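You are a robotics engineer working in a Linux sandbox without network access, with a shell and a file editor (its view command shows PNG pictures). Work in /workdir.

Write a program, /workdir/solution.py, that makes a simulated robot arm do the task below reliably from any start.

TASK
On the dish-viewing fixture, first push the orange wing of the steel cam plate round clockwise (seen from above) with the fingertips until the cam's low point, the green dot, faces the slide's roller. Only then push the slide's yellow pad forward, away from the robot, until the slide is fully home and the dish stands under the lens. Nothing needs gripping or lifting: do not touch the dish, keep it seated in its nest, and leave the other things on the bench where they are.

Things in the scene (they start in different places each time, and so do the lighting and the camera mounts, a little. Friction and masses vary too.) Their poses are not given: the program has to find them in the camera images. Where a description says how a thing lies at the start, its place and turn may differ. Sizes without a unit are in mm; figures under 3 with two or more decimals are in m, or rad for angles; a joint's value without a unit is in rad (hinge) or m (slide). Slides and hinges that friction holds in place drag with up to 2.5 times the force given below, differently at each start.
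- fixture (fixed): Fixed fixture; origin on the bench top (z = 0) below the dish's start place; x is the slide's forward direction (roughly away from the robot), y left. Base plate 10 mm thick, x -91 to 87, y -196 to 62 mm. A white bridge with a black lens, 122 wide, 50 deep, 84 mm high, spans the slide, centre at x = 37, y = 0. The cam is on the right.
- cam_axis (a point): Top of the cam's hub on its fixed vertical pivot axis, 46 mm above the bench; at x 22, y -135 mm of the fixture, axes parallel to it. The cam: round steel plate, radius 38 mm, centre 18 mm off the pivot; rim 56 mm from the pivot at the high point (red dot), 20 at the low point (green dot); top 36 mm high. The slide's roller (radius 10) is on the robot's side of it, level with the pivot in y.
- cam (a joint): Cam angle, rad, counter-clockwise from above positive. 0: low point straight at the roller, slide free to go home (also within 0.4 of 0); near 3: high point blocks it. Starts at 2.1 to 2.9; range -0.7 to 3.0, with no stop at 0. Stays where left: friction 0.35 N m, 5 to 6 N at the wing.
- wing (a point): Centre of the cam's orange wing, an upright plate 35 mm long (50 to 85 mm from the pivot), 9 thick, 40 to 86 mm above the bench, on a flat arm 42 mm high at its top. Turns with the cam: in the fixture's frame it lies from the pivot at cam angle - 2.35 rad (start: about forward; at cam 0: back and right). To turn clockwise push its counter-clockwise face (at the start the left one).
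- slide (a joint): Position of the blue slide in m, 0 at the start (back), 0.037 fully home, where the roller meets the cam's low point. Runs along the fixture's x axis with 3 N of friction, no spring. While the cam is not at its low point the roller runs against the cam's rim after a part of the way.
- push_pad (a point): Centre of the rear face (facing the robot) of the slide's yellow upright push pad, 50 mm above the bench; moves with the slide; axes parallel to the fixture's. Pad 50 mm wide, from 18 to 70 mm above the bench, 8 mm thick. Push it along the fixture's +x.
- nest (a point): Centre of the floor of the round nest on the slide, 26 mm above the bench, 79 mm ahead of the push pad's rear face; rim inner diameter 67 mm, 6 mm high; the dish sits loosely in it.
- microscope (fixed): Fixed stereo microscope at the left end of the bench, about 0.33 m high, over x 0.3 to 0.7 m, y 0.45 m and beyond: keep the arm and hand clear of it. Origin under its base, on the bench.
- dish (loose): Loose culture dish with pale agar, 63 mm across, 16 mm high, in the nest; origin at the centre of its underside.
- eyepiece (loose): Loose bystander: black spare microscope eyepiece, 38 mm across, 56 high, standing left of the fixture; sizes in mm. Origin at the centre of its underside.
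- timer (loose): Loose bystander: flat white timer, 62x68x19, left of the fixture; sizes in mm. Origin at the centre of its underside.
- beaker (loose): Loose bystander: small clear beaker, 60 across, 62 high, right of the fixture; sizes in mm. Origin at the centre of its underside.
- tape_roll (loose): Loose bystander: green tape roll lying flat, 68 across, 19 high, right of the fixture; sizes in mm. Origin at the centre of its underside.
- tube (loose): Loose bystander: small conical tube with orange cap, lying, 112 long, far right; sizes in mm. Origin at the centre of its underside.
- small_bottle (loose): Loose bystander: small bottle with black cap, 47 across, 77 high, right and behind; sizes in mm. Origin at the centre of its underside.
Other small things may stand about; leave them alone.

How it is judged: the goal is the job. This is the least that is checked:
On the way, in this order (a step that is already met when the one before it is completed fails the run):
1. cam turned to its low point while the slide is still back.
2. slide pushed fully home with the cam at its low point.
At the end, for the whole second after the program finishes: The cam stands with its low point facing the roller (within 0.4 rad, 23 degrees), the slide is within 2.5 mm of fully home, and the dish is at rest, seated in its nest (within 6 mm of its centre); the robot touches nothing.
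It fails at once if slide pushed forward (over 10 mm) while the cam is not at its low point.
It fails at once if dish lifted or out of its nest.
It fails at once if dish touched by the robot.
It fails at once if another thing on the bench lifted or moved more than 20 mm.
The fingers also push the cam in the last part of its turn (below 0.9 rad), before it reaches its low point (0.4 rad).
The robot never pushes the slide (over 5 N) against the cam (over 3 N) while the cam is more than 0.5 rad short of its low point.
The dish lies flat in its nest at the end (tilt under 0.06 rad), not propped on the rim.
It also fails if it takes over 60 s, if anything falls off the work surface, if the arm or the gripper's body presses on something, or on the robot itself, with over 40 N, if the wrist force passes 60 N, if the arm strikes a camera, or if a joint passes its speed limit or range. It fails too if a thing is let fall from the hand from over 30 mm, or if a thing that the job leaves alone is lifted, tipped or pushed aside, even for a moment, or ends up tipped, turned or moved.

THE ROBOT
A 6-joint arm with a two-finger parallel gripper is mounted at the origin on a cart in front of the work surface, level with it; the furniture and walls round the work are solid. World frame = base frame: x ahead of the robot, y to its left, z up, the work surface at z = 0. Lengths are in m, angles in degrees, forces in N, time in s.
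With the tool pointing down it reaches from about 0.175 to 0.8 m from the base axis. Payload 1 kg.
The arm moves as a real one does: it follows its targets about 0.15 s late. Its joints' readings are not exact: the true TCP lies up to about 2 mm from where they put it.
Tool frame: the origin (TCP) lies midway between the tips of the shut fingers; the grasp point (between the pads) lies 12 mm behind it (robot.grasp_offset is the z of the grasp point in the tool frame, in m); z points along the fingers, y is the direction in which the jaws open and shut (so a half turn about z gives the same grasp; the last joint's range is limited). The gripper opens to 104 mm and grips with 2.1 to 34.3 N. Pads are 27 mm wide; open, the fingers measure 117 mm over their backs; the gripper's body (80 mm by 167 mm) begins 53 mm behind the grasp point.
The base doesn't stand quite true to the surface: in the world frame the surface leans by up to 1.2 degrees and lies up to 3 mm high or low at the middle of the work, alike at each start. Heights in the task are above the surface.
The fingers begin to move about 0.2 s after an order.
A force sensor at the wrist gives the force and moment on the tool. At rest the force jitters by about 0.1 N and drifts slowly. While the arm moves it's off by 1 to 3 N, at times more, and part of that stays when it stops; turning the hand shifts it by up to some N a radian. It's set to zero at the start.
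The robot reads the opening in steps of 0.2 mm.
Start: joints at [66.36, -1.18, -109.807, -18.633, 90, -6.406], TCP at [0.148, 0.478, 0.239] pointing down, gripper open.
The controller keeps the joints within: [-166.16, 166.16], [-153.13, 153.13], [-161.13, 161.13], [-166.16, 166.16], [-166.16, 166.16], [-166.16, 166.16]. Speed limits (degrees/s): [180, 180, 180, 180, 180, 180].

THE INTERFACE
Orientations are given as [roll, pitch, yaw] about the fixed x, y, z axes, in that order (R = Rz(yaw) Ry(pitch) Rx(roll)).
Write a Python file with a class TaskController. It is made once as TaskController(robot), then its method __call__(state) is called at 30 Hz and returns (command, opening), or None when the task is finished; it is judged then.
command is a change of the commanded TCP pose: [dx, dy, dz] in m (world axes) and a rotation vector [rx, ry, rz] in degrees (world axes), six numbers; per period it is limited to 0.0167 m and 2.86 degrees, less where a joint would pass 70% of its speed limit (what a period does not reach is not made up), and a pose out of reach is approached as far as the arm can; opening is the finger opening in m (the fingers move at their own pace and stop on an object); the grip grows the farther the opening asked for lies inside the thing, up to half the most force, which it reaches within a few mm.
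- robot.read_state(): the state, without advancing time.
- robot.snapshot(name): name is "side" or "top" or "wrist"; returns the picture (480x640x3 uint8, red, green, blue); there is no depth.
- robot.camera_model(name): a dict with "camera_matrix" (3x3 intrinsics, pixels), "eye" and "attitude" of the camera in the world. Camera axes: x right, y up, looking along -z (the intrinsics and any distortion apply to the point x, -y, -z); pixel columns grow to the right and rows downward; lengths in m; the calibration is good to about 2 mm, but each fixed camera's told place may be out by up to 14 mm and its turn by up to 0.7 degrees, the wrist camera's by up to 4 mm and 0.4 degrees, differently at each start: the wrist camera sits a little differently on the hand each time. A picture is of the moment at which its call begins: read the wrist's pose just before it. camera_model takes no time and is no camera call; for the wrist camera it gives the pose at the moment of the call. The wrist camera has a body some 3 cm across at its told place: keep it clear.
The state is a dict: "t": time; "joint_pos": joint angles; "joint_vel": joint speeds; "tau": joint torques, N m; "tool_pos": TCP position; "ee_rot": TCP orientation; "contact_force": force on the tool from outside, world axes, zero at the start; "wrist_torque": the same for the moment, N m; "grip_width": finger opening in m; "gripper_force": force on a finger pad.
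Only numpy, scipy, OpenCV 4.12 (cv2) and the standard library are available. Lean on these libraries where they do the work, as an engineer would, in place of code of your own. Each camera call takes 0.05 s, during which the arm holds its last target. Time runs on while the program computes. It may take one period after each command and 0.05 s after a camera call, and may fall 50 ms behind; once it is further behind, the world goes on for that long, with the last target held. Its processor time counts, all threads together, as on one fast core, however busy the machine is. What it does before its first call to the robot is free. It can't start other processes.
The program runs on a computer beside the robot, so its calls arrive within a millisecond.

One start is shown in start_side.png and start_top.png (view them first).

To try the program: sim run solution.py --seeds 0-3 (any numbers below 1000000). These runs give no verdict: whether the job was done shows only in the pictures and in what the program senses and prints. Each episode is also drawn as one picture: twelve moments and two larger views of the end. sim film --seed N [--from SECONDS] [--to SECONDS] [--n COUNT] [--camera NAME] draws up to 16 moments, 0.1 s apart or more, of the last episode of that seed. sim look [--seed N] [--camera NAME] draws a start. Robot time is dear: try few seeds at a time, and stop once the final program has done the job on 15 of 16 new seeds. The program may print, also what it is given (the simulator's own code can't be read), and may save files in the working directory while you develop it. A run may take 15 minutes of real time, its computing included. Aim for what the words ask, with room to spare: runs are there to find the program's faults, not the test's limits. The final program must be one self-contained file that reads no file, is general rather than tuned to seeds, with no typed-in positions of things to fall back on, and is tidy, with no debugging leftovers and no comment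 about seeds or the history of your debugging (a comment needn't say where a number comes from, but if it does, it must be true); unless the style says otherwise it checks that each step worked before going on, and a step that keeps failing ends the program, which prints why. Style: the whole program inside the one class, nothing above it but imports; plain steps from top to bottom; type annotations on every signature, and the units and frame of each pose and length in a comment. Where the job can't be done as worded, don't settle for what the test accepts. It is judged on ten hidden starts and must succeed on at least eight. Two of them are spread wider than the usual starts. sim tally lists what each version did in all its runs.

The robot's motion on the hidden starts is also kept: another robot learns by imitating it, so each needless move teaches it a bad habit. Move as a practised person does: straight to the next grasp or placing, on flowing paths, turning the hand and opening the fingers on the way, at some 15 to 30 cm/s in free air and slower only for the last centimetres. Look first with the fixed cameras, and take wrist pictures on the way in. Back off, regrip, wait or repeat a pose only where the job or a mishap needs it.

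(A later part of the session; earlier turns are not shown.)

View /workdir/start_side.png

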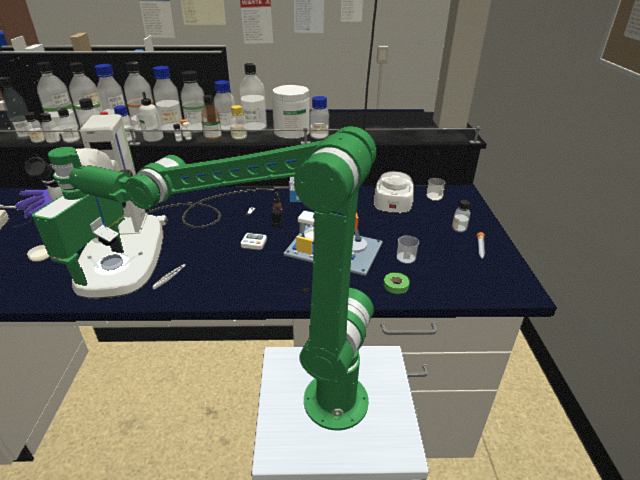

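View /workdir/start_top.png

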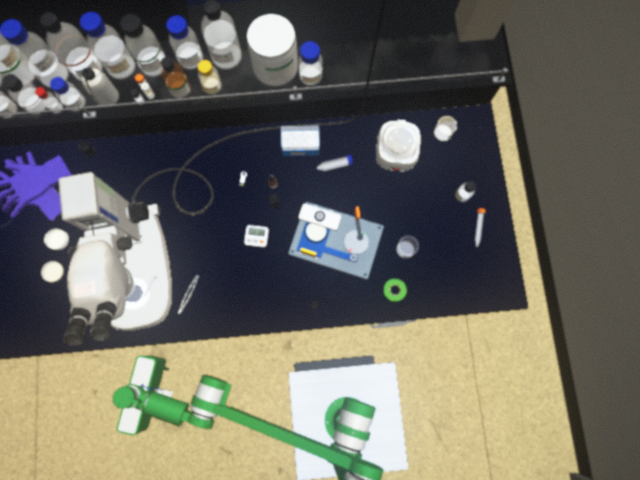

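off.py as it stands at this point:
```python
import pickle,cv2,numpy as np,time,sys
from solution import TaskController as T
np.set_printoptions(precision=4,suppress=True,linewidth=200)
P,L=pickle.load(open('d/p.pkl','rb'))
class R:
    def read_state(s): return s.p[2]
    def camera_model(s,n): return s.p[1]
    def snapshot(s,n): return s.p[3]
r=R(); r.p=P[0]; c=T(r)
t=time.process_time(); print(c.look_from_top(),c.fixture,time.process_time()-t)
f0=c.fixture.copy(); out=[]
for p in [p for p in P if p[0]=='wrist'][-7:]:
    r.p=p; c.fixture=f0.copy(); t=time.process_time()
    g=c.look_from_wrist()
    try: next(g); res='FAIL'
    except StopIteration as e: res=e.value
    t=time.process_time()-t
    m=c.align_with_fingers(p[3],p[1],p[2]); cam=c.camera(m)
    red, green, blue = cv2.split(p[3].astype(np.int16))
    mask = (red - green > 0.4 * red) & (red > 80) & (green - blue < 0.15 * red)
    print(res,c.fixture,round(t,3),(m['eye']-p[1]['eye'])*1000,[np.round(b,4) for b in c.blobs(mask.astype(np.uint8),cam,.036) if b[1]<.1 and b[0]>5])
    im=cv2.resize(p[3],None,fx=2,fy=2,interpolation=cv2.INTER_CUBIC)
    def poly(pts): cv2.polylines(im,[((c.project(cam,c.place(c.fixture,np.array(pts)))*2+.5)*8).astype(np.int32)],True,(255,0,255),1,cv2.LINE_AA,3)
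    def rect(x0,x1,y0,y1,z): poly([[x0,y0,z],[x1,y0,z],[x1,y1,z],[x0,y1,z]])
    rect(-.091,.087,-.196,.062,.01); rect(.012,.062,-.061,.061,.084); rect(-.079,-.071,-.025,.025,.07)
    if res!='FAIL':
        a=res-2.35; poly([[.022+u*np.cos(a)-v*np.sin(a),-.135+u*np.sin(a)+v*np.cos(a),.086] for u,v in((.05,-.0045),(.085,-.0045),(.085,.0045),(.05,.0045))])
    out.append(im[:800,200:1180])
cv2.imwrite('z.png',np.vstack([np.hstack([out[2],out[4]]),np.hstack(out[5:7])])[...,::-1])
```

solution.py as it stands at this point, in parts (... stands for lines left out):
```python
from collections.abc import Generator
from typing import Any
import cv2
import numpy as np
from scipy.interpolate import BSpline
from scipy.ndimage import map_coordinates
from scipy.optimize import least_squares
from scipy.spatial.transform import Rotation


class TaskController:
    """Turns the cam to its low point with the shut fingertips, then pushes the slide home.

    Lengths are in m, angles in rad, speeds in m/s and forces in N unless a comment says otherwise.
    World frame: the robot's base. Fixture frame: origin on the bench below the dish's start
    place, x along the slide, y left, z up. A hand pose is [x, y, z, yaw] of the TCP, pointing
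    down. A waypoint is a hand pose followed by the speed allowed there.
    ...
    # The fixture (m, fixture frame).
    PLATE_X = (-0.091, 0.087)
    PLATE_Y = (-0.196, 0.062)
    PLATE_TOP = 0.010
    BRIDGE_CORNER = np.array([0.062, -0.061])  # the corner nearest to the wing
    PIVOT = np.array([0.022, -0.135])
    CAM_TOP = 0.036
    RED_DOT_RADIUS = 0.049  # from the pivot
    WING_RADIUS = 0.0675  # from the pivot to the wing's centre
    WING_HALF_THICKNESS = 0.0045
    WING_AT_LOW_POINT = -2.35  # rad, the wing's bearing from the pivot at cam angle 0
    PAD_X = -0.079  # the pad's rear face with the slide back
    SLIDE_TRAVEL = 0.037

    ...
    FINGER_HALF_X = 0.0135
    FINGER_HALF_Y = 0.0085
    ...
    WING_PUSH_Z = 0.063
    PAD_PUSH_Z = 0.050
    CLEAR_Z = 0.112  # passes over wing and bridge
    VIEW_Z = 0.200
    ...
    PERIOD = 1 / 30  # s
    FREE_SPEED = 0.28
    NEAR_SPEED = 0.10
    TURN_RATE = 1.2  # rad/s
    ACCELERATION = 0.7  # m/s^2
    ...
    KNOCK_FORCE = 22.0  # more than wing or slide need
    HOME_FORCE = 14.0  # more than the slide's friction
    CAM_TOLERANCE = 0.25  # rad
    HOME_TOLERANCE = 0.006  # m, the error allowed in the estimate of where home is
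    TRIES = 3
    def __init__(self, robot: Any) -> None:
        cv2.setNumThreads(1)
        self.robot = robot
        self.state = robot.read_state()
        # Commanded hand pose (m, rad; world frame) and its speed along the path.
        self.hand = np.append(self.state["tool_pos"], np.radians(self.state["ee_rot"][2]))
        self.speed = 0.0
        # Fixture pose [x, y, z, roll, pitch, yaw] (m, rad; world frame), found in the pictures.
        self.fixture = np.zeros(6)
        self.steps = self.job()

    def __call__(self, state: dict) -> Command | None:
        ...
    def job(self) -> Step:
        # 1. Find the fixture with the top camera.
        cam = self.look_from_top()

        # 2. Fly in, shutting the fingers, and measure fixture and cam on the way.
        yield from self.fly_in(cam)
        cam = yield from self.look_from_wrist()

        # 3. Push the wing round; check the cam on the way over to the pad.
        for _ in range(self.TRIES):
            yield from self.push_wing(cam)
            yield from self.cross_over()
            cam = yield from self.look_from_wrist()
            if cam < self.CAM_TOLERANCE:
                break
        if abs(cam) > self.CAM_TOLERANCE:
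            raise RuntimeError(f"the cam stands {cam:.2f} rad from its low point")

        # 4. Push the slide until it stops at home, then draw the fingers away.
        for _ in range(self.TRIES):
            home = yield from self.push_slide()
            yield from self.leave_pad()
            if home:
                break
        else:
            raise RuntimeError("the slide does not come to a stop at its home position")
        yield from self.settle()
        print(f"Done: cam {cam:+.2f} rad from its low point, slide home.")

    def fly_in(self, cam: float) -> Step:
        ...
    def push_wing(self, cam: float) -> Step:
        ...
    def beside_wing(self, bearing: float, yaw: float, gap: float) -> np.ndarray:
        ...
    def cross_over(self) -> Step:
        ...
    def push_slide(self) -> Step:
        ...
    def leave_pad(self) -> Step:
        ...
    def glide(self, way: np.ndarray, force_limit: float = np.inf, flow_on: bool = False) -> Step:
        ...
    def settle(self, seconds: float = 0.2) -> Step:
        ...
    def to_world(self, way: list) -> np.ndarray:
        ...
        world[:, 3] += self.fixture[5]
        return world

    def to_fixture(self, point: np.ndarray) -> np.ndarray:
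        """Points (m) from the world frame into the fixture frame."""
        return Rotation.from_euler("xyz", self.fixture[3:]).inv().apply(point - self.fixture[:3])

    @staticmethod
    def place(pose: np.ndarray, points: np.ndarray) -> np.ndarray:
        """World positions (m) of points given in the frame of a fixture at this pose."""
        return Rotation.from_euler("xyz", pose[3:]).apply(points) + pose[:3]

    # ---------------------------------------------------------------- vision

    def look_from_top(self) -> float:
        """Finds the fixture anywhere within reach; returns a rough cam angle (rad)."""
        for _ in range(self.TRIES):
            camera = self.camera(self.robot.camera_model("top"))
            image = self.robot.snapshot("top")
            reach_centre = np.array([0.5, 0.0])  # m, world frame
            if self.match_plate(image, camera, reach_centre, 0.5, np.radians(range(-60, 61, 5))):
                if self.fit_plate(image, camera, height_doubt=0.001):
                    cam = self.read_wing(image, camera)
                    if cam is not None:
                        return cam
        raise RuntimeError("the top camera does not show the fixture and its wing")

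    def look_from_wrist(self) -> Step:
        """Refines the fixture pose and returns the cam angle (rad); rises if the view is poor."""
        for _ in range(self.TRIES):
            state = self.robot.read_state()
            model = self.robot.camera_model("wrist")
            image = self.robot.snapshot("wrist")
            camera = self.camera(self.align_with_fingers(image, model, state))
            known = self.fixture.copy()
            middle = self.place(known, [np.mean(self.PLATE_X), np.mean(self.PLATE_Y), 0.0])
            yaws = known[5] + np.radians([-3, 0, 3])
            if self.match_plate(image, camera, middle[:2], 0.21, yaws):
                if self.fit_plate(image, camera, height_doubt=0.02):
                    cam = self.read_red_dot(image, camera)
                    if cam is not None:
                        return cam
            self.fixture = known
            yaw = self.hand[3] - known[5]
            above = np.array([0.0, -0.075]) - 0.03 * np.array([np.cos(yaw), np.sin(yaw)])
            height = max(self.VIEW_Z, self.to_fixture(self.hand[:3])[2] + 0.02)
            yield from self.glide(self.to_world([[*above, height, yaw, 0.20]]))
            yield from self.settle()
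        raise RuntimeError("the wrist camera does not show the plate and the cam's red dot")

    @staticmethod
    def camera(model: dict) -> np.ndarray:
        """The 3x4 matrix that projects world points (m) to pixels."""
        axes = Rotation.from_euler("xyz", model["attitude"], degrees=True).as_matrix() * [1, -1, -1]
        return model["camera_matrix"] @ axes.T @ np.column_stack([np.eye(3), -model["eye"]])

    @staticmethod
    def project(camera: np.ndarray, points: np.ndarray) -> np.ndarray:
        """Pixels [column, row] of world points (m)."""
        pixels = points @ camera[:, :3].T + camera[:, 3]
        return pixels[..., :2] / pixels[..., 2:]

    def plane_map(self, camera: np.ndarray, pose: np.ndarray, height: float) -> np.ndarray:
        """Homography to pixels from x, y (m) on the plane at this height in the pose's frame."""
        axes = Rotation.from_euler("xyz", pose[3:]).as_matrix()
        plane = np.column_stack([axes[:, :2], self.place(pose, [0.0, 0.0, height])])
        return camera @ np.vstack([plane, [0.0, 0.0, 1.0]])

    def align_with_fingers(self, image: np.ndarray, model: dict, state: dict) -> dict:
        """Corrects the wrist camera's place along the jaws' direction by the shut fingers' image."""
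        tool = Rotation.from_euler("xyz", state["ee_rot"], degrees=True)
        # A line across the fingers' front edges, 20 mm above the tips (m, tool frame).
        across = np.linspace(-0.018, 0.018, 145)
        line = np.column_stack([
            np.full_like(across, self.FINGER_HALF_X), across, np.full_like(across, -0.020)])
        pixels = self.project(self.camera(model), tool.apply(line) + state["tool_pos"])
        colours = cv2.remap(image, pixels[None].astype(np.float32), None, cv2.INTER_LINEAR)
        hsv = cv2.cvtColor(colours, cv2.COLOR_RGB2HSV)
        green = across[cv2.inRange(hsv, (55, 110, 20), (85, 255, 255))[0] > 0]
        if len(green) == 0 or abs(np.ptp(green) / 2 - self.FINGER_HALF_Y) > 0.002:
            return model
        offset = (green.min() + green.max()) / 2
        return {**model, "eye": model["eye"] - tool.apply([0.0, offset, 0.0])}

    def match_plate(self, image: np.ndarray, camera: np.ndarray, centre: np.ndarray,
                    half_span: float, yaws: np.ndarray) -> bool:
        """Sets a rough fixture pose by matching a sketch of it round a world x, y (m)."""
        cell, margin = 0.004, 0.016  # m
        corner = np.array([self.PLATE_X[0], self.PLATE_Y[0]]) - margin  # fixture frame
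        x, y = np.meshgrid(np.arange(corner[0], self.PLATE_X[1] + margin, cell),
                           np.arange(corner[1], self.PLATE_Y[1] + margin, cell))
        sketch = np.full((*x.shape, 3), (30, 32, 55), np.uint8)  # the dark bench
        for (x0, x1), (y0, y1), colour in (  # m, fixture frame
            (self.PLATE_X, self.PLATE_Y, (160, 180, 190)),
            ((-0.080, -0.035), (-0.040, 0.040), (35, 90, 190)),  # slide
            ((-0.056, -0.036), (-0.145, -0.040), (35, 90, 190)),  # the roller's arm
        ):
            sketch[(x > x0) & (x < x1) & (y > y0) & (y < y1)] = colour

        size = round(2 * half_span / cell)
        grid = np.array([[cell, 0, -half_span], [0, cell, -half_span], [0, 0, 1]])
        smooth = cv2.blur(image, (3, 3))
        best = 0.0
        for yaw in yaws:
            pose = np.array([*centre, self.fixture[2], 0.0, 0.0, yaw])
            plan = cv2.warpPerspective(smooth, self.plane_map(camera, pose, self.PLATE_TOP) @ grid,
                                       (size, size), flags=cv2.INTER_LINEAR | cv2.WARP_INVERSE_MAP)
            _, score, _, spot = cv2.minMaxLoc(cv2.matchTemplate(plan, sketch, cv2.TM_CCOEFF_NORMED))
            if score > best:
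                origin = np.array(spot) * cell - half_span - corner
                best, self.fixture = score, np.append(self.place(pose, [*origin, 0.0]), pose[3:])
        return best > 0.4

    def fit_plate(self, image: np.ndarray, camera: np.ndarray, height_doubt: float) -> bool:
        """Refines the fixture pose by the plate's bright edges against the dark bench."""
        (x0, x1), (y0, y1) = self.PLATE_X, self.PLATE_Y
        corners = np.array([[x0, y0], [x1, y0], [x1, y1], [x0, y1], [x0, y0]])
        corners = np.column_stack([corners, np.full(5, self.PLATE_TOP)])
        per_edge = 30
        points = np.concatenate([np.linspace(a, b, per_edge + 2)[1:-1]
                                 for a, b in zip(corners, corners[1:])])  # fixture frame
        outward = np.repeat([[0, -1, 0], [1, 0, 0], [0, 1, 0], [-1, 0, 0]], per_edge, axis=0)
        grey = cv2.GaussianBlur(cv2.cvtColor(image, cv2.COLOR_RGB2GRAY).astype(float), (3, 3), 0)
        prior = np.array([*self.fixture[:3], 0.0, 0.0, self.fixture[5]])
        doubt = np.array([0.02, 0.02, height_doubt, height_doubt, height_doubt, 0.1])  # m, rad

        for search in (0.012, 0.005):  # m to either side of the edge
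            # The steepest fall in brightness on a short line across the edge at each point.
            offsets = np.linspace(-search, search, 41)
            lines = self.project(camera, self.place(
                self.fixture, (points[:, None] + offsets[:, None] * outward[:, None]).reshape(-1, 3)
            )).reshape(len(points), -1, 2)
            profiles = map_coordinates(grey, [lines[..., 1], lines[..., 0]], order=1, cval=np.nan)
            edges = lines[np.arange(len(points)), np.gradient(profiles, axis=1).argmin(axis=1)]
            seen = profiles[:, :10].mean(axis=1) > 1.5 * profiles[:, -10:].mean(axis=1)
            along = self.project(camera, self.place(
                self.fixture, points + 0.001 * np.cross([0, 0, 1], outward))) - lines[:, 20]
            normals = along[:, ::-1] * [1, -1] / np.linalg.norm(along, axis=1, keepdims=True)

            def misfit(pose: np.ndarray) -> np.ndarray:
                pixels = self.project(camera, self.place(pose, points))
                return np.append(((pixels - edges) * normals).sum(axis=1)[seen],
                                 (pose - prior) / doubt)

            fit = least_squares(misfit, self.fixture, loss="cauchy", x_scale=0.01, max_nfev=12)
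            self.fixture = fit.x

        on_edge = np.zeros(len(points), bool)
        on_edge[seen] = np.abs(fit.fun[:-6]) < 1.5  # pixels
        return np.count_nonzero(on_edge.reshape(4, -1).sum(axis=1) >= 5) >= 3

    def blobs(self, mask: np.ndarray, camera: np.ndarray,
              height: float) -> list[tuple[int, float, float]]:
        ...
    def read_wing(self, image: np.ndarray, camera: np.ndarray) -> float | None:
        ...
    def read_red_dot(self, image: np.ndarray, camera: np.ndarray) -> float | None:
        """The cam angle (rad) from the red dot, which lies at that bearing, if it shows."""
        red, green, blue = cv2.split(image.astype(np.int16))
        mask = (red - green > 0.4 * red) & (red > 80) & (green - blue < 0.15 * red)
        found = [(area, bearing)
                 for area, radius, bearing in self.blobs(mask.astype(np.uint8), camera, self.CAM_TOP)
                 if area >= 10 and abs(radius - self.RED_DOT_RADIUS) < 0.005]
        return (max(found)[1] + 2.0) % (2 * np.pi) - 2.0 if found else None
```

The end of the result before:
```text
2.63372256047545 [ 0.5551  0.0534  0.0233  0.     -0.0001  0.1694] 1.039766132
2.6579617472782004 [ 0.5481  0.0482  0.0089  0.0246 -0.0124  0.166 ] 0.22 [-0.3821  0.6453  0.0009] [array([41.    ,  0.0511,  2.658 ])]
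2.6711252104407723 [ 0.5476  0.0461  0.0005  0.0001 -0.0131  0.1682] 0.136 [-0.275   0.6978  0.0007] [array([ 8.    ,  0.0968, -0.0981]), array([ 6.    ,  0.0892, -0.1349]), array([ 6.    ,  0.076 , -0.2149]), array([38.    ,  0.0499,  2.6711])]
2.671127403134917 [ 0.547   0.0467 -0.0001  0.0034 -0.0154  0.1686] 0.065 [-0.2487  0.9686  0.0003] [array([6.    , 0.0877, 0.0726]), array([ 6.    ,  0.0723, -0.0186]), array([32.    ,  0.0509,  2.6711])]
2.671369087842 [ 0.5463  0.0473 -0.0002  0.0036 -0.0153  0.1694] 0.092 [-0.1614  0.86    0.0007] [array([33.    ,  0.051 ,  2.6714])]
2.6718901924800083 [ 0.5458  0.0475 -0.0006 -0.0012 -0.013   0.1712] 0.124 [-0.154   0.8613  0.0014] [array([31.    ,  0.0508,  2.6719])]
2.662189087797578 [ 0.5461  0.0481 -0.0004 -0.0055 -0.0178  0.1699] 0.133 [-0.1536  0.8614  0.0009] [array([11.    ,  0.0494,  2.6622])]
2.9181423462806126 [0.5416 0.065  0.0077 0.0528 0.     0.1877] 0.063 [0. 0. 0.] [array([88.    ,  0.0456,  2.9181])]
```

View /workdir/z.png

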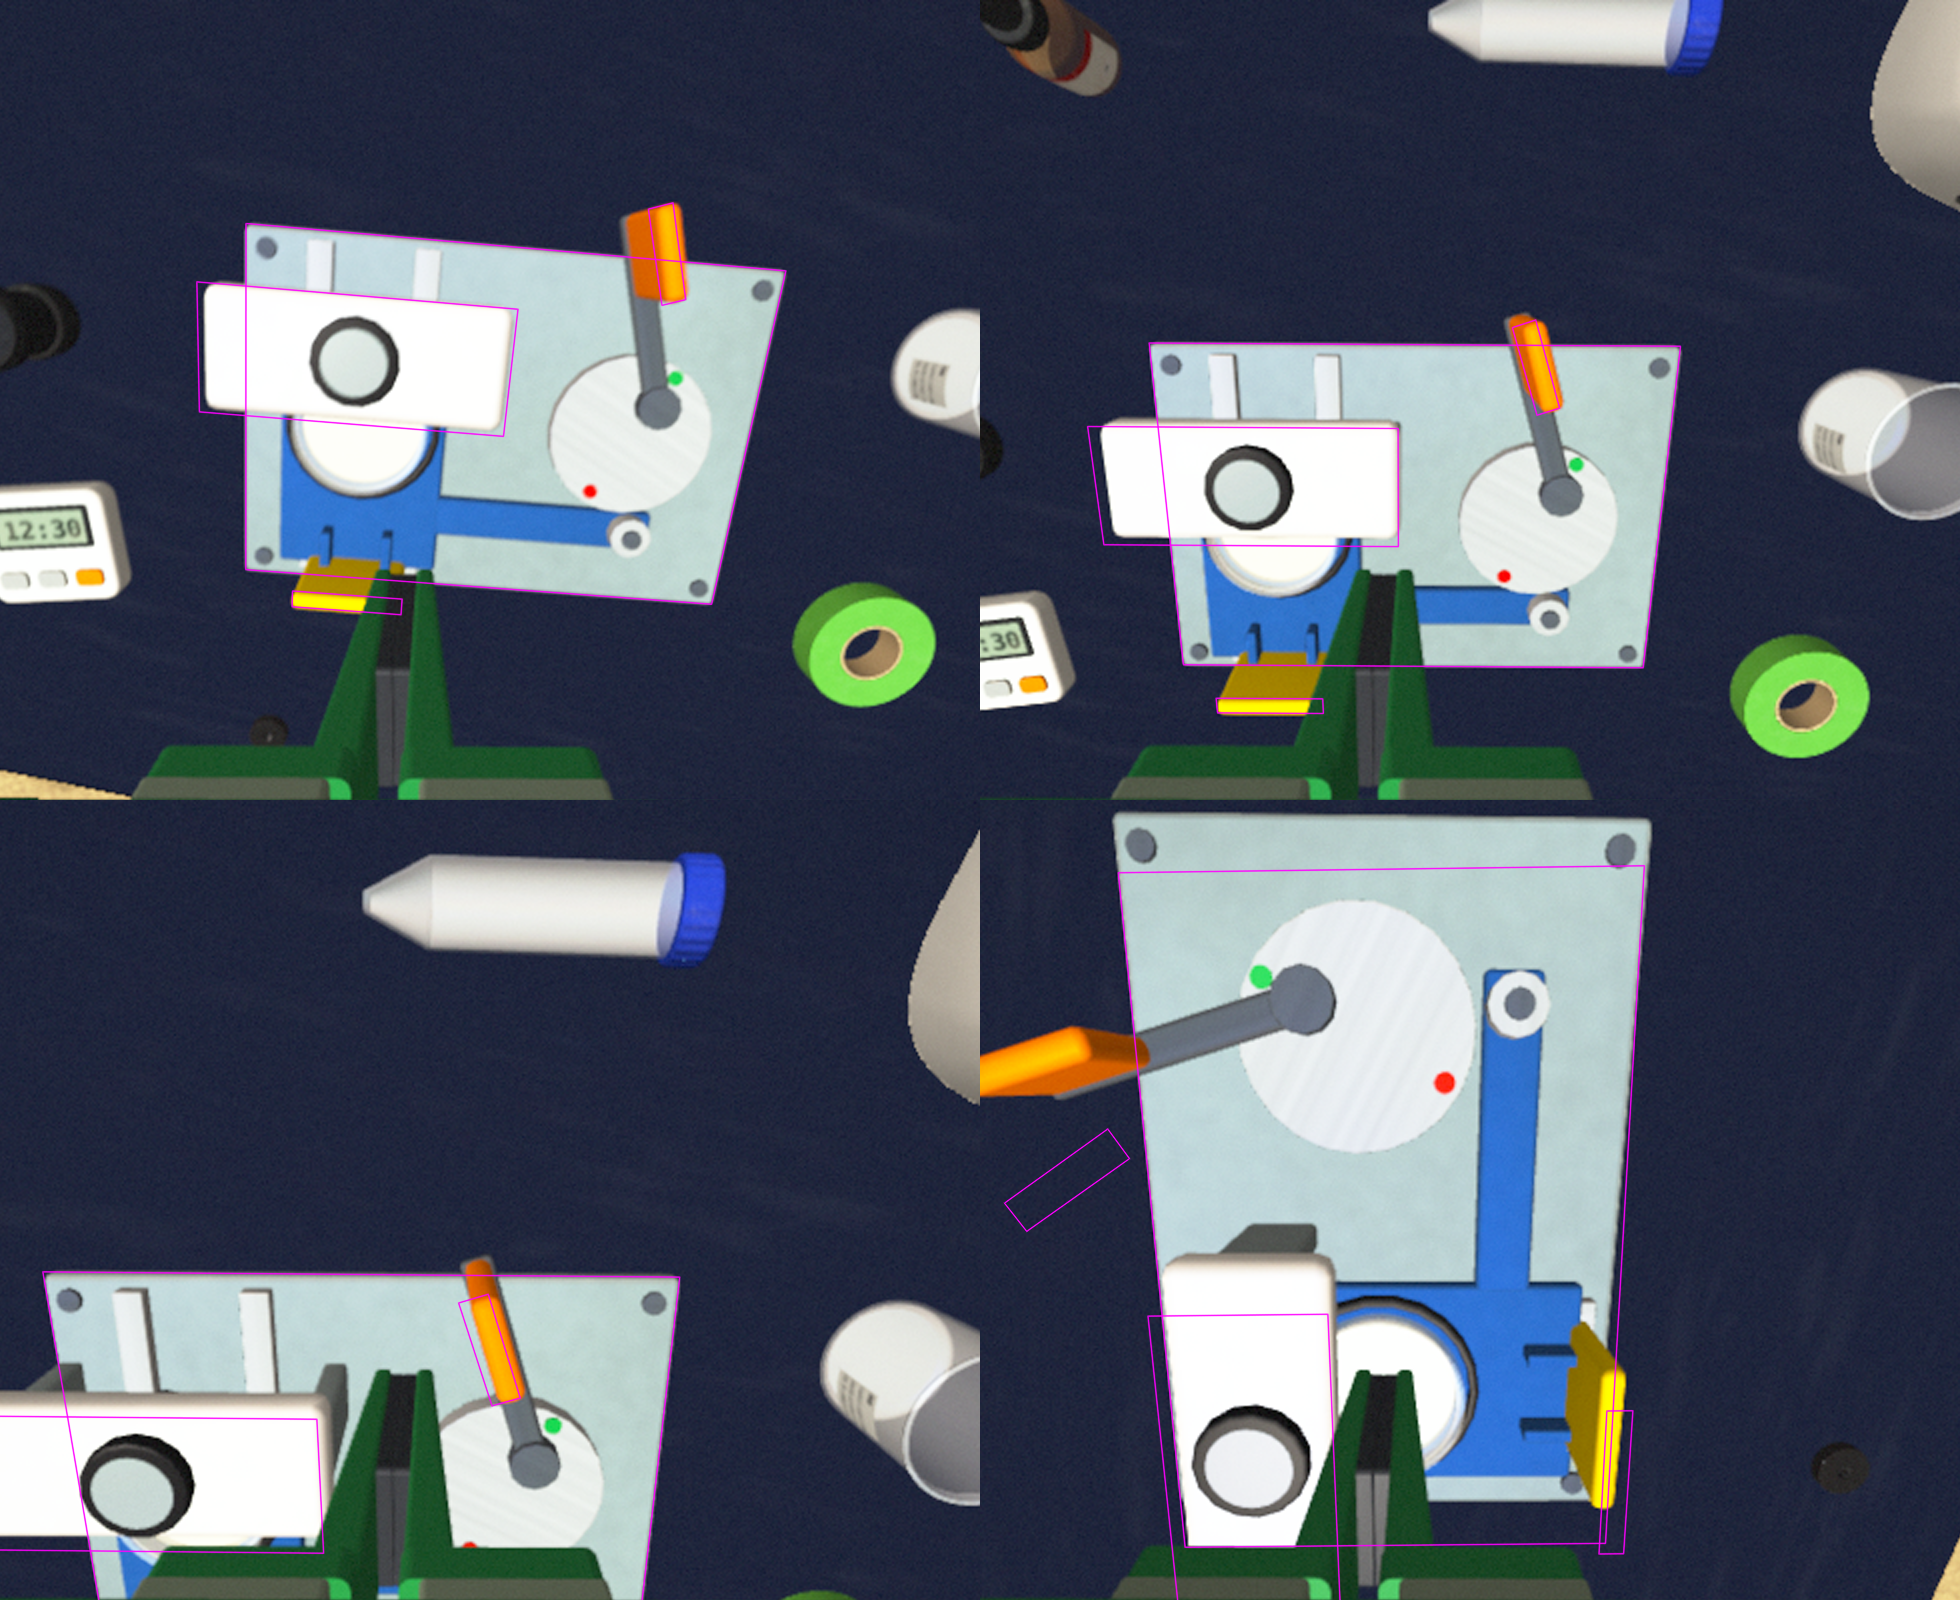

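```bash
cd /workdir; python3 - <<'E'
s=open('solution.py').read()
def rep(a,b):
    global s
    assert s.count(a)==1,a
    s=s.replace(a,b)
rep('''        self.steps = self.job()
''','''        # Error of the wrist camera's told place along the jaws' direction (m, tool frame).
        self.camera_offset = 0.0
        self.steps = self.job()
''')
rep("RED_DOT_RADIUS = 0.049","RED_DOT_RADIUS = 0.051")
rep('''        yield from self.fly_in(cam)
        cam = yield from self.look_from_wrist()''','''        yield from self.fly_in(cam)
        cam = yield from self.look_from_wrist(search=True)''')
rep('''            cam = yield from self.look_from_wrist()
''','''            cam = yield from self.look_from_wrist(search=False)
''')
a=s.index("    def look_from_top"); b=s.index("    @staticmethod\n    def camera(")
s=s[:a]+'''    def look_from_top(self) -> float:
        """Finds the fixture anywhere within reach; returns a rough cam angle (rad)."""
        reach_centre = np.array([0.55, 0.0])  # m, world frame
        for _ in range(self.TRIES):
            camera = self.camera(self.robot.camera_model("top"))
            image = self.robot.snapshot("top")
            if (self.match_plate(image, camera, reach_centre, 0.45, np.radians(range(-56, 57, 7)))
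                    and self.fit_plate(image, camera, level_doubt=1e-4)):
                cam = self.read_wing(image, camera)
                if cam is not None:
                    return cam
        raise RuntimeError("the top camera does not show the fixture and its wing")

    def look_from_wrist(self, search: bool) -> Step:
        """Refines the fixture pose and returns the cam angle (rad); rises if the view is poor.

        With search the pose may be some centimetres out, otherwise some millimetres.
        """
        for _ in range(self.TRIES):
            image, camera = self.wrist_picture()
            known = self.fixture.copy()
            middle = self.place(known, [np.mean(self.PLATE_X), np.mean(self.PLATE_Y), 0.0])
            if ((not search or self.match_plate(image, camera, middle[:2], 0.21, known[5:]))
                    and self.fit_plate(image, camera, level_doubt=0.01)):
                cam = self.read_red_dot(image, camera)
                if cam is not None:
                    return cam
            self.fixture = known
            yaw = self.hand[3] - known[5]
            x, y = np.array([0.0, -0.075]) - 0.04 * np.array([np.cos(yaw), np.sin(yaw)])
            z = max(self.VIEW_Z, self.to_fixture(self.hand[:3])[2] + 0.02)
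            yield from self.glide(self.to_world([[x, y, z, yaw, 0.20]]))
            yield from self.settle()
        raise RuntimeError("the wrist camera does not show the plate and the cam's red dot")

    def wrist_picture(self) -> tuple[np.ndarray, np.ndarray]:
        """A wrist picture and its camera matrix, corrected by where the shut fingers show."""
        state = self.robot.read_state()
        model = self.robot.camera_model("wrist")
        image = self.robot.snapshot("wrist")
        tool = Rotation.from_euler("xyz", state["ee_rot"], degrees=True)
        # A line across the fingers' front edges, 20 mm above the tips (m, tool frame).
        line = np.linspace([self.FINGER_HALF_X, -0.018, -0.020],
                           [self.FINGER_HALF_X, 0.018, -0.020], 145)
        pixels = self.project(self.camera(model), tool.apply(line) + state["tool_pos"])
        colours = cv2.remap(image, pixels[None].astype(np.float32), None, cv2.INTER_LINEAR)
        hsv = cv2.cvtColor(colours, cv2.COLOR_RGB2HSV)
        green = line[cv2.inRange(hsv, (50, 90, 20), (88, 255, 255))[0] > 0, 1]
        if len(green) and abs(np.ptp(green) / 2 - self.FINGER_HALF_Y) < 0.002:
            self.camera_offset = (green.min() + green.max()) / 2
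        eye = model["eye"] - tool.apply([0.0, self.camera_offset, 0.0])
        return image, self.camera({**model, "eye": eye})

'''+s[b:]
a=s.index("    def align_with_fingers"); b=s.index("    def match_plate")
s=s[:a]+s[b:]
rep("cell, margin = 0.004, 0.016","cell, margin = 0.006, 0.018")
rep('''camera: np.ndarray, height_doubt: float) -> bool:
        """Refines the fixture pose by the plate's bright edges against the dark bench."""''','''camera: np.ndarray, level_doubt: float) -> bool:
        """Refines the fixture pose by the plate's bright edges against the dark bench.

        level_doubt is how far its height (m) and lean (rad) may be from what is known.
        """''')
rep("[0.02, 0.02, height_doubt, height_doubt, height_doubt, 0.1]","[0.02, 0.02, level_doubt, level_doubt, level_doubt, 0.1]")
rep("prior = np.array([*self.fixture[:3], 0.0, 0.0, self.fixture[5]])","prior = self.fixture.copy()")
rep("cv2.GaussianBlur(cv2.cvtColor(image, cv2.COLOR_RGB2GRAY).astype(float), (3, 3), 0)","cv2.GaussianBlur(cv2.cvtColor(image, cv2.COLOR_RGB2GRAY), (3, 3), 0)")
rep("order=1, cval=np.nan)","output=float,\n                                       order=1, cval=np.nan)")
rep('''                pixels = self.project(camera, self.place(pose, points))
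                return np.append(((pixels - edges) * normals).sum(axis=1)[seen],
                                 (pose - prior) / doubt)

            fit = least_squares(misfit, self.fixture, loss="cauchy", x_scale=0.01, max_nfev=12)
''','''                errors = (self.project(camera, self.place(pose, points)) - edges) * normals
                softened = np.arcsinh(errors.sum(axis=1)[seen])  # stray edges count for little
                return np.append(softened, (pose - prior) / doubt)

            fit = least_squares(misfit, self.fixture, method="lm", x_scale=0.01, ftol=1e-3)
''')
rep("np.abs(fit.fun[:-6]) < 1.5  # pixels","np.abs(np.sinh(fit.fun[:-6])) < 1.5  # pixels")
rep('''        red, green, blue = cv2.split(image.astype(np.int16))
        mask = (red - green > 0.4 * red) & (red > 80) & (green - blue < 0.15 * red)
        found = [(area, bearing)
                 for area, radius, bearing in self.blobs(mask.astype(np.uint8), camera, self.CAM_TOP)
''','''        hsv = cv2.cvtColor(image, cv2.COLOR_BGR2HSV)  # swapped, so that red's hue does not wrap
        red = cv2.inRange(hsv, (114, 100, 80), (130, 255, 255))
        found = [(area, bearing) for area, radius, bearing in self.blobs(red, camera, self.CAM_TOP)
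''')
open('solution.py','w').write(s)
s=open('off.py').read()
rep("c.look_from_wrist()","c.look_from_wrist(p is not P[-2])")
rep("c.fixture=f0.copy(); t","c.fixture=f0.copy() if p is not P[-2] else c.fixture; t")
a=s.index("    m=c.align"); b=s.index("    im=cv2.resize")
s=s[:a]+"    _,cam=c.wrist_picture(); print(res,c.fixture,round(t,3),c.camera_offset)\n"+s[b:]
open('off.py','w').write(s)
E
python3 off.py; OPENBLAS_NUM_THREADS=1 python3 -m cProfile -s tottime off.py | head -40
```

```text
2.6174587307263644 [ 0.5609  0.0529  0.     -0.     -0.      0.1662] 0.3205459789999998
2.65905543957299 [ 0.5478  0.0484  0.0092  0.026  -0.0143  0.1677] 0.024 0.0008750000000000008
2.6731754527076026 [ 0.5475  0.0464  0.0009  0.0005 -0.0152  0.1685] 0.036 0.0007500000000000007
2.6739747986500184 [ 0.5469  0.0468 -0.0004  0.002  -0.0127  0.1685] 0.037 0.0011250000000000001
2.6744371851566546 [ 0.5462  0.0472 -0.0004  0.0027 -0.0103  0.1695] 0.037 0.0008749999999999999
2.6746247185480696 [ 0.5458  0.0475 -0.0005  0.001  -0.0109  0.1703] 0.039 0.0008749999999999999
2.6692199079765295 [ 0.546   0.0481 -0.0004 -0.0056 -0.0124  0.1697] 0.038 0.0008749999999999999
2.6465318142444554 [ 0.5472  0.0503  0.0011  0.0093 -0.0159  0.1717] 0.03 0.0008749999999999999
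2.6174587307263644 [ 0.5609  0.0529  0.     -0.     -0.      0.1662] 0.320598574
2.65905543957299 [ 0.5478  0.0484  0.0092  0.026  -0.0143  0.1677] 0.027 0.0008750000000000008
2.6731754527076026 [ 0.5475  0.0464  0.0009  0.0005 -0.0152  0.1685] 0.026 0.0007500000000000007
2.6739747986500184 [ 0.5469  0.0468 -0.0004  0.002  -0.0127  0.1685] 0.023 0.0011250000000000001
2.6744371851566546 [ 0.5462  0.0472 -0.0004  0.0027 -0.0103  0.1695] 0.04 0.0008749999999999999
2.6746247185480696 [ 0.5458  0.0475 -0.0005  0.001  -0.0109  0.1703] 0.042 0.0008749999999999999
2.6692199079765295 [ 0.546   0.0481 -0.0004 -0.0056 -0.0124  0.1697] 0.044 0.0008749999999999999
2.6465318142444554 [ 0.5472  0.0503  0.0011  0.0093 -0.0159  0.1717] 0.038 0.0008749999999999999
         644560 function calls (627282 primitive calls) in 1.561 seconds

   Ordered by: internal time

   ncalls  tottime  percall  cumtime  percall filename:lineno(function)
       23    0.341    0.015    0.341    0.015 {matchTemplate}
        1    0.169    0.169    0.169    0.169 {imwrite}
        2    0.088    0.044    0.088    0.044 shape_base.py:295(hstack)
        7    0.069    0.010    0.069    0.010 {resize}
       32    0.068    0.002    0.068    0.002 shape_base.py:220(vstack)
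        8    0.058    0.007    0.058    0.007 {connectedComponentsWithStats}
      528    0.049    0.000    0.049    0.000 {built-in method marshal.loads}
    98/95    0.044    0.000    0.048    0.001 {built-in method _imp.create_dynamic}
      626    0.022    0.000    0.026    0.000 solution.py:260(place)
        7    0.019    0.003    0.019    0.003 {blur}
    98/81    0.017    0.000    0.064    0.001 {built-in method _imp.exec_dynamic}
       30    0.016    0.001    0.016    0.001 {cvtColor}
        1    0.014    0.014    0.014    0.014 {built-in method _pickle.load}
     1047    0.011    0.000    0.011    0.000 {method 'read' of '_io.BufferedReader' objects}
  747/709    0.010    0.000    0.033    0.000 {built-in method builtins.__build_class__}
     1048    0.010    0.000    0.010    0.000 {built-in method _io.open_code}
      241    0.010    0.000    0.010    0.000 {built-in method builtins.eval}
     2649    0.010    0.000    0.010    0.000 {built-in method posix.stat}
      528    0.010    0.000    0.059    0.000 <frozen importlib._bootstrap_external>:779(_compile_bytecode)
  695/111    0.010    0.000    0.027    0.000 _parser.py:511(_parse)
68865/67551    0.009    0.000    0.009    0.000 {built-in method builtins.len}
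    41511    0.008    0.000    0.009    0.000 {built-in method builtins.isinstance}
       23    0.008    0.000    0.008    0.000 {warpPerspective}
      999    0.008    0.000    0.033    0.000 <frozen importlib._bootstrap_external>:1621(find_spec)
       40    0.008    0.000    0.008    0.000 {built-in method builtins.compile}
 1284/111    0.008    0.000    0.018    0.000 _compiler.py:37(_compile)
       22    0.007    0.000    0.007    0.000 {inRange}
```

```bash
cd /workdir; cat > mk.sh <<'E'
# dev build: the solution plus a recorder (no extra motion)
sed 's/^class TaskController:/class Base:/' solution.py > dev.py
cat >> dev.py <<'F'


import pickle, time as _t
class Rec:
    def __init__(s,r): s.r=r; s.pics=[]
    def read_state(s): return s.r.read_state()
    def camera_model(s,n): return s.r.camera_model(n)
    def snapshot(s,n):
        m=s.r.camera_model(n); st=s.r.read_state(); im=s.r.snapshot(n); s.pics.append([n,m,st,im]); return im
class TaskController(Base):
    def __init__(s,r):
        s.log=[]; s.looks=[]; super().__init__(Rec(r))
    def read_red_dot(s,im,cam):
        a=super().read_red_dot(im,cam); s.looks.append((im,cam,s.fixture.copy(),a)); print('wrist',a and round(a,3),s.fixture.round(4),round(s.camera_offset,4)); return a
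    def read_wing(s,im,cam):
        a=super().read_wing(im,cam); print('top',a and round(a,3),s.fixture.round(4)); return a
    def __call__(s,st):
        o=super().__call__(st); s.log.append((st,s.hand.copy(),s.fixture.copy()))
        if o is None:
            im,cam=s.wrist_picture(); s.looks.append((im,cam,s.fixture.copy(),0.0)); s.robot.snapshot('top')
            pickle.dump((s.robot.pics,s.log,s.looks),open('d/r%d.pkl'%_t.time_ns(),'wb'))
        return o
F
E
cat > show.py <<'E'
import pickle,glob,sys,cv2,numpy as np
from solution import TaskController as T
from scipy.spatial.transform import Rotation as Ro
np.set_printoptions(precision=1,suppress=True,linewidth=200)
n=int(sys.argv[1]); rows=[]
for f in sorted(glob.glob('d/r*.pkl'))[-n:]:
    P,L,K=pickle.load(open(f,'rb')); out=[]
    for im,cam,fx,a in (K[0],K[-2],K[-1]):
        im=im.copy()
        def poly(pts): cv2.polylines(im,[(T.project(cam,T.place(fx,np.array(pts)))*8).astype(np.int32)],True,(255,0,255),1,cv2.LINE_AA,3)
        def rect(x0,x1,y0,y1,z): poly([[x0,y0,z],[x1,y0,z],[x1,y1,z],[x0,y1,z]])
        rect(-.091,.087,-.196,.062,.01); s=.037*(len(out)==2); rect(-.079+s,-.071+s,-.025,.025,.07)
        if a is not None:
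            a-=2.35; poly([[.022+u*np.cos(a)-v*np.sin(a),-.135+u*np.sin(a)+v*np.cos(a),.086] for u,v in((.05,-.0045),(.085,-.0045),(.085,.0045),(.05,.0045))])
        out.append(im[:400])
    rows.append(np.hstack(out))
    if len(sys.argv)>2:
        prev=L[0][0]
        for st,h,fx in L[1::int(sys.argv[2])]:
            R=Ro.from_euler('xyz',fx[3:]).inv()
            print('%5.2f'%st['t'],R.apply(st['tool_pos']-fx[:3])*1e3,R.apply(h[:3]-fx[:3])*1e3,'yaw %.0f'%(st['ee_rot'][2]-np.degrees(fx[5])),'F',R.apply(st['contact_force']),'v %.0f'%(100*np.linalg.norm(st['tool_pos']-prev['tool_pos'])/(st['t']-prev['t']))); prev=st
cv2.imwrite('z.png',np.vstack(rows)[...,::-1])
E
sh mk.sh; sim run dev.py --seeds 1; python3 show.py 1 3
```

View /workdir/z.png

```text
seed 1: ran (11.67 s, 0.16 s of it while the program computed)
  peaks (forces smoothed over 0.04 s; joint_speed as a share of its limit): {'wrist_N': 23.64, 'joint_speed': 0.39}
  printed:
    top 2.563 [ 0.497   0.2332  0.     -0.     -0.      0.3611]
    wrist 2.622 [ 5.086e-01  2.133e-01  1.900e-03  1.000e-04 -1.200e-02  3.564e-01] -0.0024
    wrist 0.065 [ 0.5095  0.2146  0.0038  0.0052 -0.0108  0.3581] -0.0025
    Done: cam +0.07 rad from its low point, slide home.
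seed 1 drawn, picture: /workdir/pics/film_3_1.png
1 run
 0.24 [-239.6  350.2  237.7] [-239.8  348.3  237.7] yaw 52 F [0.1 0.1 0. ] v 0
 0.34 [-239.6  350.2  238.6] [-240.5  340.6  237.7] yaw 52 F [0.1 0.1 0.2] v 1
 0.44 [-240.4  347.4  239.6] [-241.7  325.8  237.7] yaw 52 F [ 0.   0.4 -0.1] v 3
 0.54 [-242.9  338.7  239.3] [-243.2  304.   237.6] yaw 51 F [-0.7  2.3  0.5] v 9
 0.64 [-243.6  321.9  239.4] [-244.5  276.7  237.5] yaw 50 F [-0.6  1.1 -0.8] v 17
 0.74 [-244.5  299.   239.6] [-245.   249.   237.3] yaw 47 F [ 0.2  1.2 -1.3] v 23
 0.84 [-245.1  272.7  239.6] [-244.6  221.2  237. ] yaw 45 F [-0.4  0.5  0.3] v 26
 0.94 [-245.1  245.3  239.5] [-243.1  193.5  236.7] yaw 43 F [-0.3  1.  -0.2] v 27
 1.04 [-244.3  217.7  239.2] [-240.3  165.8  236.2] yaw 40 F [-0.7  0.   1.4] v 28
 1.14 [-242.3  190.1  238.8] [-235.9  138.4  235.6] yaw 38 F [-1.2  0.7 -1.2] v 28
 1.24 [-238.9  162.6  238.2] [-229.4  111.4  234.8] yaw 35 F [-0.5  0.2 -0.2] v 28
 1.34 [-233.8  135.5  237.5] [-220.5   85.2  233.8] yaw 32 F [ 0.5 -0.   0.8] v 28
 1.44 [-226.6  108.9  236.6] [-208.4   60.2  232.6] yaw 30 F [ 1.8  0.2 -0.9] v 28
 1.54 [-217.    83.2  235.4] [-192.4   37.6  231. ] yaw 27 F [-0.6  0.3  0.2] v 27
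 1.64 [-204.7   58.5  232.9] [-174.1   16.9  228.9] yaw 24 F [-0.8  2.1 -0.9] v 28
 1.74 [-188.5   35.7  231.1] [-154.7   -2.2  226. ] yaw 21 F [-1.2  0.9 -0.8] v 28
 1.84 [-170.5   15.1  229. ] [-134.5  -19.4  222.6] yaw 19 F [0.  0.5 2. ] v 28
 1.94 [-151.3   -3.7  226.2] [-113.9  -34.5  218.6] yaw 17 F [ 1.7  0.8 -0.5] v 27
 2.04 [-131.3  -20.6  222.8] [-93.3 -47.5 214.2] yaw 15 F [-0.7  0.5  0.4] v 26
 2.14 [-110.9  -35.3  218.9] [-73.1 -58.5 209.6] yaw 14 F [ 0.4  1.6 -0.4] v 25
 2.24 [-90.6 -48.  214.6] [-53.6 -67.6 204.8] yaw 13 F [ 1.5  0.3 -0.6] v 24
 2.34 [-70.7 -58.8 210. ] [-35. -75. 200.] yaw 13 F [-0.   0.7  0.4] v 23
 2.49 [-46.4 -48.1 202. ] [-19.  -58.4 190.7] yaw 13 F [ 0.2  0.5 -0. ] v 19
 2.59 [-32.1 -52.5 197.2] [ -1.9 -64.4 182.7] yaw 13 F [0.1 1.2 0.2] v 16
 2.69 [-16.2 -57.1 190.3] [ 15.  -70.2 174.3] yaw 13 F [-0.4 -0.1  0.7] v 18
 2.79 [  0.5 -61.8 182.4] [ 31.4 -75.8 165.5] yaw 14 F [-0.4  0.2  1.2] v 19
 2.89 [ 17.2 -67.6 174.1] [ 47.1 -81.3 156.2] yaw 14 F [-0.4  0.7  0.3] v 19
 2.99 [ 33.4 -73.1 165.2] [ 61.7 -86.4 146.2] yaw 15 F [-1.   0.2 -0.1] v 19
 3.09 [ 48.9 -78.4 155.8] [ 74.3 -90.7 134.7] yaw 15 F [-0.4  0.3 -1. ] v 19
 3.19 [ 62.9 -83.3 145.4] [ 80.3 -92.8 120.6] yaw 16 F [ 0.4 -0.3 -0.7] v 18
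 3.29 [ 73.3 -87.1 133.2] [ 80.3 -92.8 107.3] yaw 16 F [ 0.9  0.5 -0.4] v 16
 3.39 [ 77.4 -89.8 119.5] [ 80.3 -92.8  96.2] yaw 16 F [-0.2 -0.5 -0.4] v 15
 3.49 [ 80.  -91.6 108.2] [ 80.3 -92.8  86.8] yaw 16 F [-0.1 -0.3 -0.5] v 12
 3.59 [ 80.2 -92.1  96.8] [ 80.3 -92.8  78.7] yaw 16 F [-0.2  0.1 -1. ] v 11
 3.69 [ 80.2 -91.4  87. ] [ 80.3 -92.8  71.5] yaw 16 F [-0.7 -0.  -0.6] v 10
 3.79 [ 80.2 -90.2  78.6] [ 80.4 -93.2  65.6] yaw 16 F [0.4 0.1 0. ] v 8
 3.89 [ 80.2 -89.7  71.6] [ 81.6 -97.3  63.1] yaw 16 F [-0.6 -0.1  0. ] v 7
 3.99 [ 80.4 -91.5  66.3] [  83.  -102.1   63. ] yaw 16 F [-0.7  0.4 -0. ] v 6
 4.09 [ 80.5 -95.6  63.3] [  84.9 -107.6   63. ] yaw 16 F [-0.1  0.4 -0.6] v 5
 4.19 [  82.8 -101.1   63.5] [  87.8 -115.4   63. ] yaw 15 F [-0.6  0.  -0. ] v 6
 4.29 [  85.3 -107.    63.6] [  90.1 -125.    63. ] yaw 11 F [-2.9  2.8  2.3] v 6
 4.39 [  87.5 -111.3   63.3] [  90.9 -134.9   63. ] yaw 7 F [-6.7  6.8  5.8] v 5
 4.49 [  89.7 -118.8   63.4] [  90.3 -144.8   63. ] yaw 1 F [-4.1  8.5  3.9] v 8
 4.59 [  91.  -127.    63.5] [  88.3 -154.6   63. ] yaw -5 F [-0.4  7.7  1.6] v 8
 4.69 [  91.2 -135.6   63.6] [  84.9 -163.9   63. ] yaw -11 F [ 6.4  6.7 -3.6] v 9
 4.79 [  90.2 -144.4   63.8] [  80.2 -172.7   63. ] yaw -17 F [ 9.6  7.9 -5.1] v 9
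 4.89 [  88.2 -153.5   63.8] [  74.3 -180.7   63. ] yaw -23 F [12.5  7.2 -5.6] v 9
 4.99 [  84.2 -163.1   64. ] [  67.3 -187.8   63. ] yaw -29 F [13.8  5.1 -5.3] v 10
 5.09 [  78.2 -172.7   64.2] [  59.4 -193.8   63. ] yaw -35 F [15.2  3.3 -6.9] v 11
 5.19 [  70.5 -181.6   64. ] [  50.7 -198.6   63. ] yaw -41 F [14.5  1.1 -6.1] v 12
 5.29 [  61.9 -188.6   63.9] [  41.4 -202.1   63. ] yaw -47 F [12.4  0.3 -6.9] v 11
 5.39 [  52.8 -193.9   63.8] [  31.7 -204.2   63. ] yaw -53 F [11.5  0.5 -7.5] v 11
 5.49 [  43.2 -197.6   63.7] [  21.8 -205.    63. ] yaw -59 F [12.2  0.3 -6.5] v 10
 5.59 [  33.3 -199.6   63.7] [  11.9 -204.3   63. ] yaw -65 F [12.2  0.8 -6.9] v 10
 5.69 [  23.4 -200.1   63.6] [   2.2 -202.2   63. ] yaw -71 F [11.4  0.3 -7.5] v 10
 5.79 [  13.7 -199.    63.6] [  -5.9 -199.3   63. ] yaw -77 F [12.4  0.9 -8. ] v 10
 5.89 [   4.8 -196.7   63.6] [ -10.6 -197.4   63. ] yaw -83 F [12.6  1.2 -8.2] v 9
 5.99 [  -1.6 -195.4   64.6] [ -11.2 -197.1   63. ] yaw -87 F [10.8 -0.6 -5.6] v 7
 6.09 [  -4.9 -194.8   65.3] [ -10.2 -197.6   64. ] yaw -89 F [11.7 -0.4 -4.7] v 3
 6.19 [  -5.9 -195.    65.8] [  -6.8 -199.4   71.1] yaw -90 F [10.1 -0.4 -4.3] v 1
 6.29 [  -6.9 -195.9   67. ] [  -5.9 -199.9   84. ] yaw -90 F [ 6.9 -0.8 -4.7] v 2
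 6.39 [  -8.4 -198.    73.4] [  -5.9 -199.9  100.8] yaw -90 F [-0.8  0.9 -0.8] v 7
 6.49 [  -7.7 -199.1   87.2] [  -7.9 -196.6  118.6] yaw -90 F [-0.2  0.1 -1. ] v 14
 6.59 [  -8.1 -199.   104.1] [ -17.4 -180.4  127. ] yaw -90 F [-0.2  0.5 -0.2] v 17
 6.69 [ -12.  -193.   119.7] [ -28.9 -160.8  129.6] yaw -91 F [-1.1 -0.7  1.6] v 17
 6.79 [ -20.7 -177.4  127.3] [ -41.  -139.2  129.9] yaw -91 F [-0.7  0.5 -0.8] v 19
 6.89 [ -32.  -157.7  129.8] [ -52.5 -117.1  128.6] yaw -91 F [-0.3 -0.4 -0.4] v 23
 6.99 [ -43.4 -136.2  130.1] [-63.  -95.7 126.1] yaw -90 F [-0.4  0.3 -0.1] v 24
 7.09 [ -54.2 -113.7  128.6] [-72.2 -76.1 123.1] yaw -90 F [-0.3  0.9  0. ] v 25
 7.24 [-69.7 -82.2 123.2] [-81.2 -59.7 117.1] yaw -90 F [-0.9  1.1 -0.9] v 23
 7.34 [-76.  -69.7 120.8] [-88.  -44.2 111.5] yaw -90 F [-1.1  0.1  0.3] v 14
 7.44 [-82.7 -55.8 116.3] [-94.5 -29.3 104.9] yaw -90 F [-0.2  1.   0.8] v 16
 7.54 [-89.4 -41.1 110.5] [-100.   -15.7   96.8] yaw -90 F [-1.1  0.6  0.5] v 17
 7.64 [-95.5 -25.6 103.7] [-103.4   -5.8   85.6] yaw -90 F [-1.4  0.5  0.3] v 18
 7.74 [-99.8 -11.   95.5] [-103.4   -2.4   73.1] yaw -90 F [-1.1  0.1  1.7] v 17
 7.84 [-102.2   -3.2   84.2] [-103.    -0.4   62.7] yaw -90 F [-0.7  1.7  0.6] v 14
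 7.94 [-102.9    0.9   72.9] [-101.6   -0.    54.2] yaw -90 F [-0.   0.3  1. ] v 12
 8.04 [-102.5    2.7   63.1] [-96.4   0.   50.2] yaw -90 F [-0.9  1.1 -0.4] v 10
 8.14 [-101.2    2.6   55. ] [-90.5  -0.   50. ] yaw -90 F [-0.5  0.8 -0. ] v 8
 8.24 [-96.1   2.2  51.8] [-85.1   0.   50. ] yaw -90 F [-0.6  1.  -0.4] v 6
 8.34 [-89.9   1.9  51.4] [-79.8   0.   50. ] yaw -90 F [-0.5  0.1 -0.1] v 6
 8.44 [-84.8   1.8  51.2] [-74.3  -0.   50. ] yaw -90 F [-7.6  1.1  6.5] v 5
 8.54 [-79.4   1.8  51.2] [-68.8  -0.   50. ] yaw -90 F [-7.5  1.3  6.3] v 5
 8.64 [-73.9   1.7  51.3] [-63.7   0.   50. ] yaw -90 F [-7.6  1.   6.7] v 5
 8.74 [-68.6   1.7  51.3] [-59.6   0.   50. ] yaw -90 F [-7.3  0.5  6.2] v 5
 8.84 [-63.8   1.6  51.3] [-56.7  -0.   50. ] yaw -90 F [-7.2  0.2  6.7] v 5
 8.94 [-60.    1.6  51.4] [-55.   0.  50.] yaw -90 F [-7.5  0.8  6.1] v 4
 9.04 [-57.4   1.6  51.4] [-53.5  -0.   50. ] yaw -90 F [-7.   0.4  6.1] v 3
 9.14 [-55.6   1.6  51.4] [-52.1  -0.   50. ] yaw -90 F [-7.1  0.6  6.6] v 2
 9.24 [-54.    1.6  51.4] [-50.6   0.   50. ] yaw -90 F [-7.   0.7  6.6] v 2
 9.34 [-52.5   1.6  51.4] [-49.1  -0.   50. ] yaw -90 F [-7.4  0.6  6.4] v 2
 9.44 [-51.    1.5  51.4] [-47.7   0.   50. ] yaw -90 F [-7.3  0.7  6.6] v 1
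 9.54 [-50.6   1.5  51.3] [-50.8   0.   51. ] yaw -90 F [-18.5   0.8  16.7] v 0
 9.64 [-50.7   1.5  51.5] [-57.9  -0.   56.9] yaw -90 F [-8.  -0.   5.1] v 0
 9.74 [-53.    1.4  54.3] [-64.    0.   66.8] yaw -90 F [0.3 0.5 0.3] v 4
 9.84 [-59.    0.3  60.9] [-69.    0.   79.3] yaw -90 F [-0.3  0.2  0.3] v 9
 9.94 [-64.3   0.9  71.2] [-71.8   0.   88.8] yaw -90 F [-0.4  0.6 -0.7] v 12
10.04 [-68.1   1.7  82.2] [-72.7   0.   92. ] yaw -90 F [0.4 0.2 0.5] v 12
10.14 [-70.5   3.3  89.4] [-72.7   0.   92. ] yaw -90 F [0.2 0.8 0.7] v 8
10.24 [-72.    2.2  91.9] [-72.7   0.   92. ] yaw -90 F [-0.1  0.5  0.3] v 3
```

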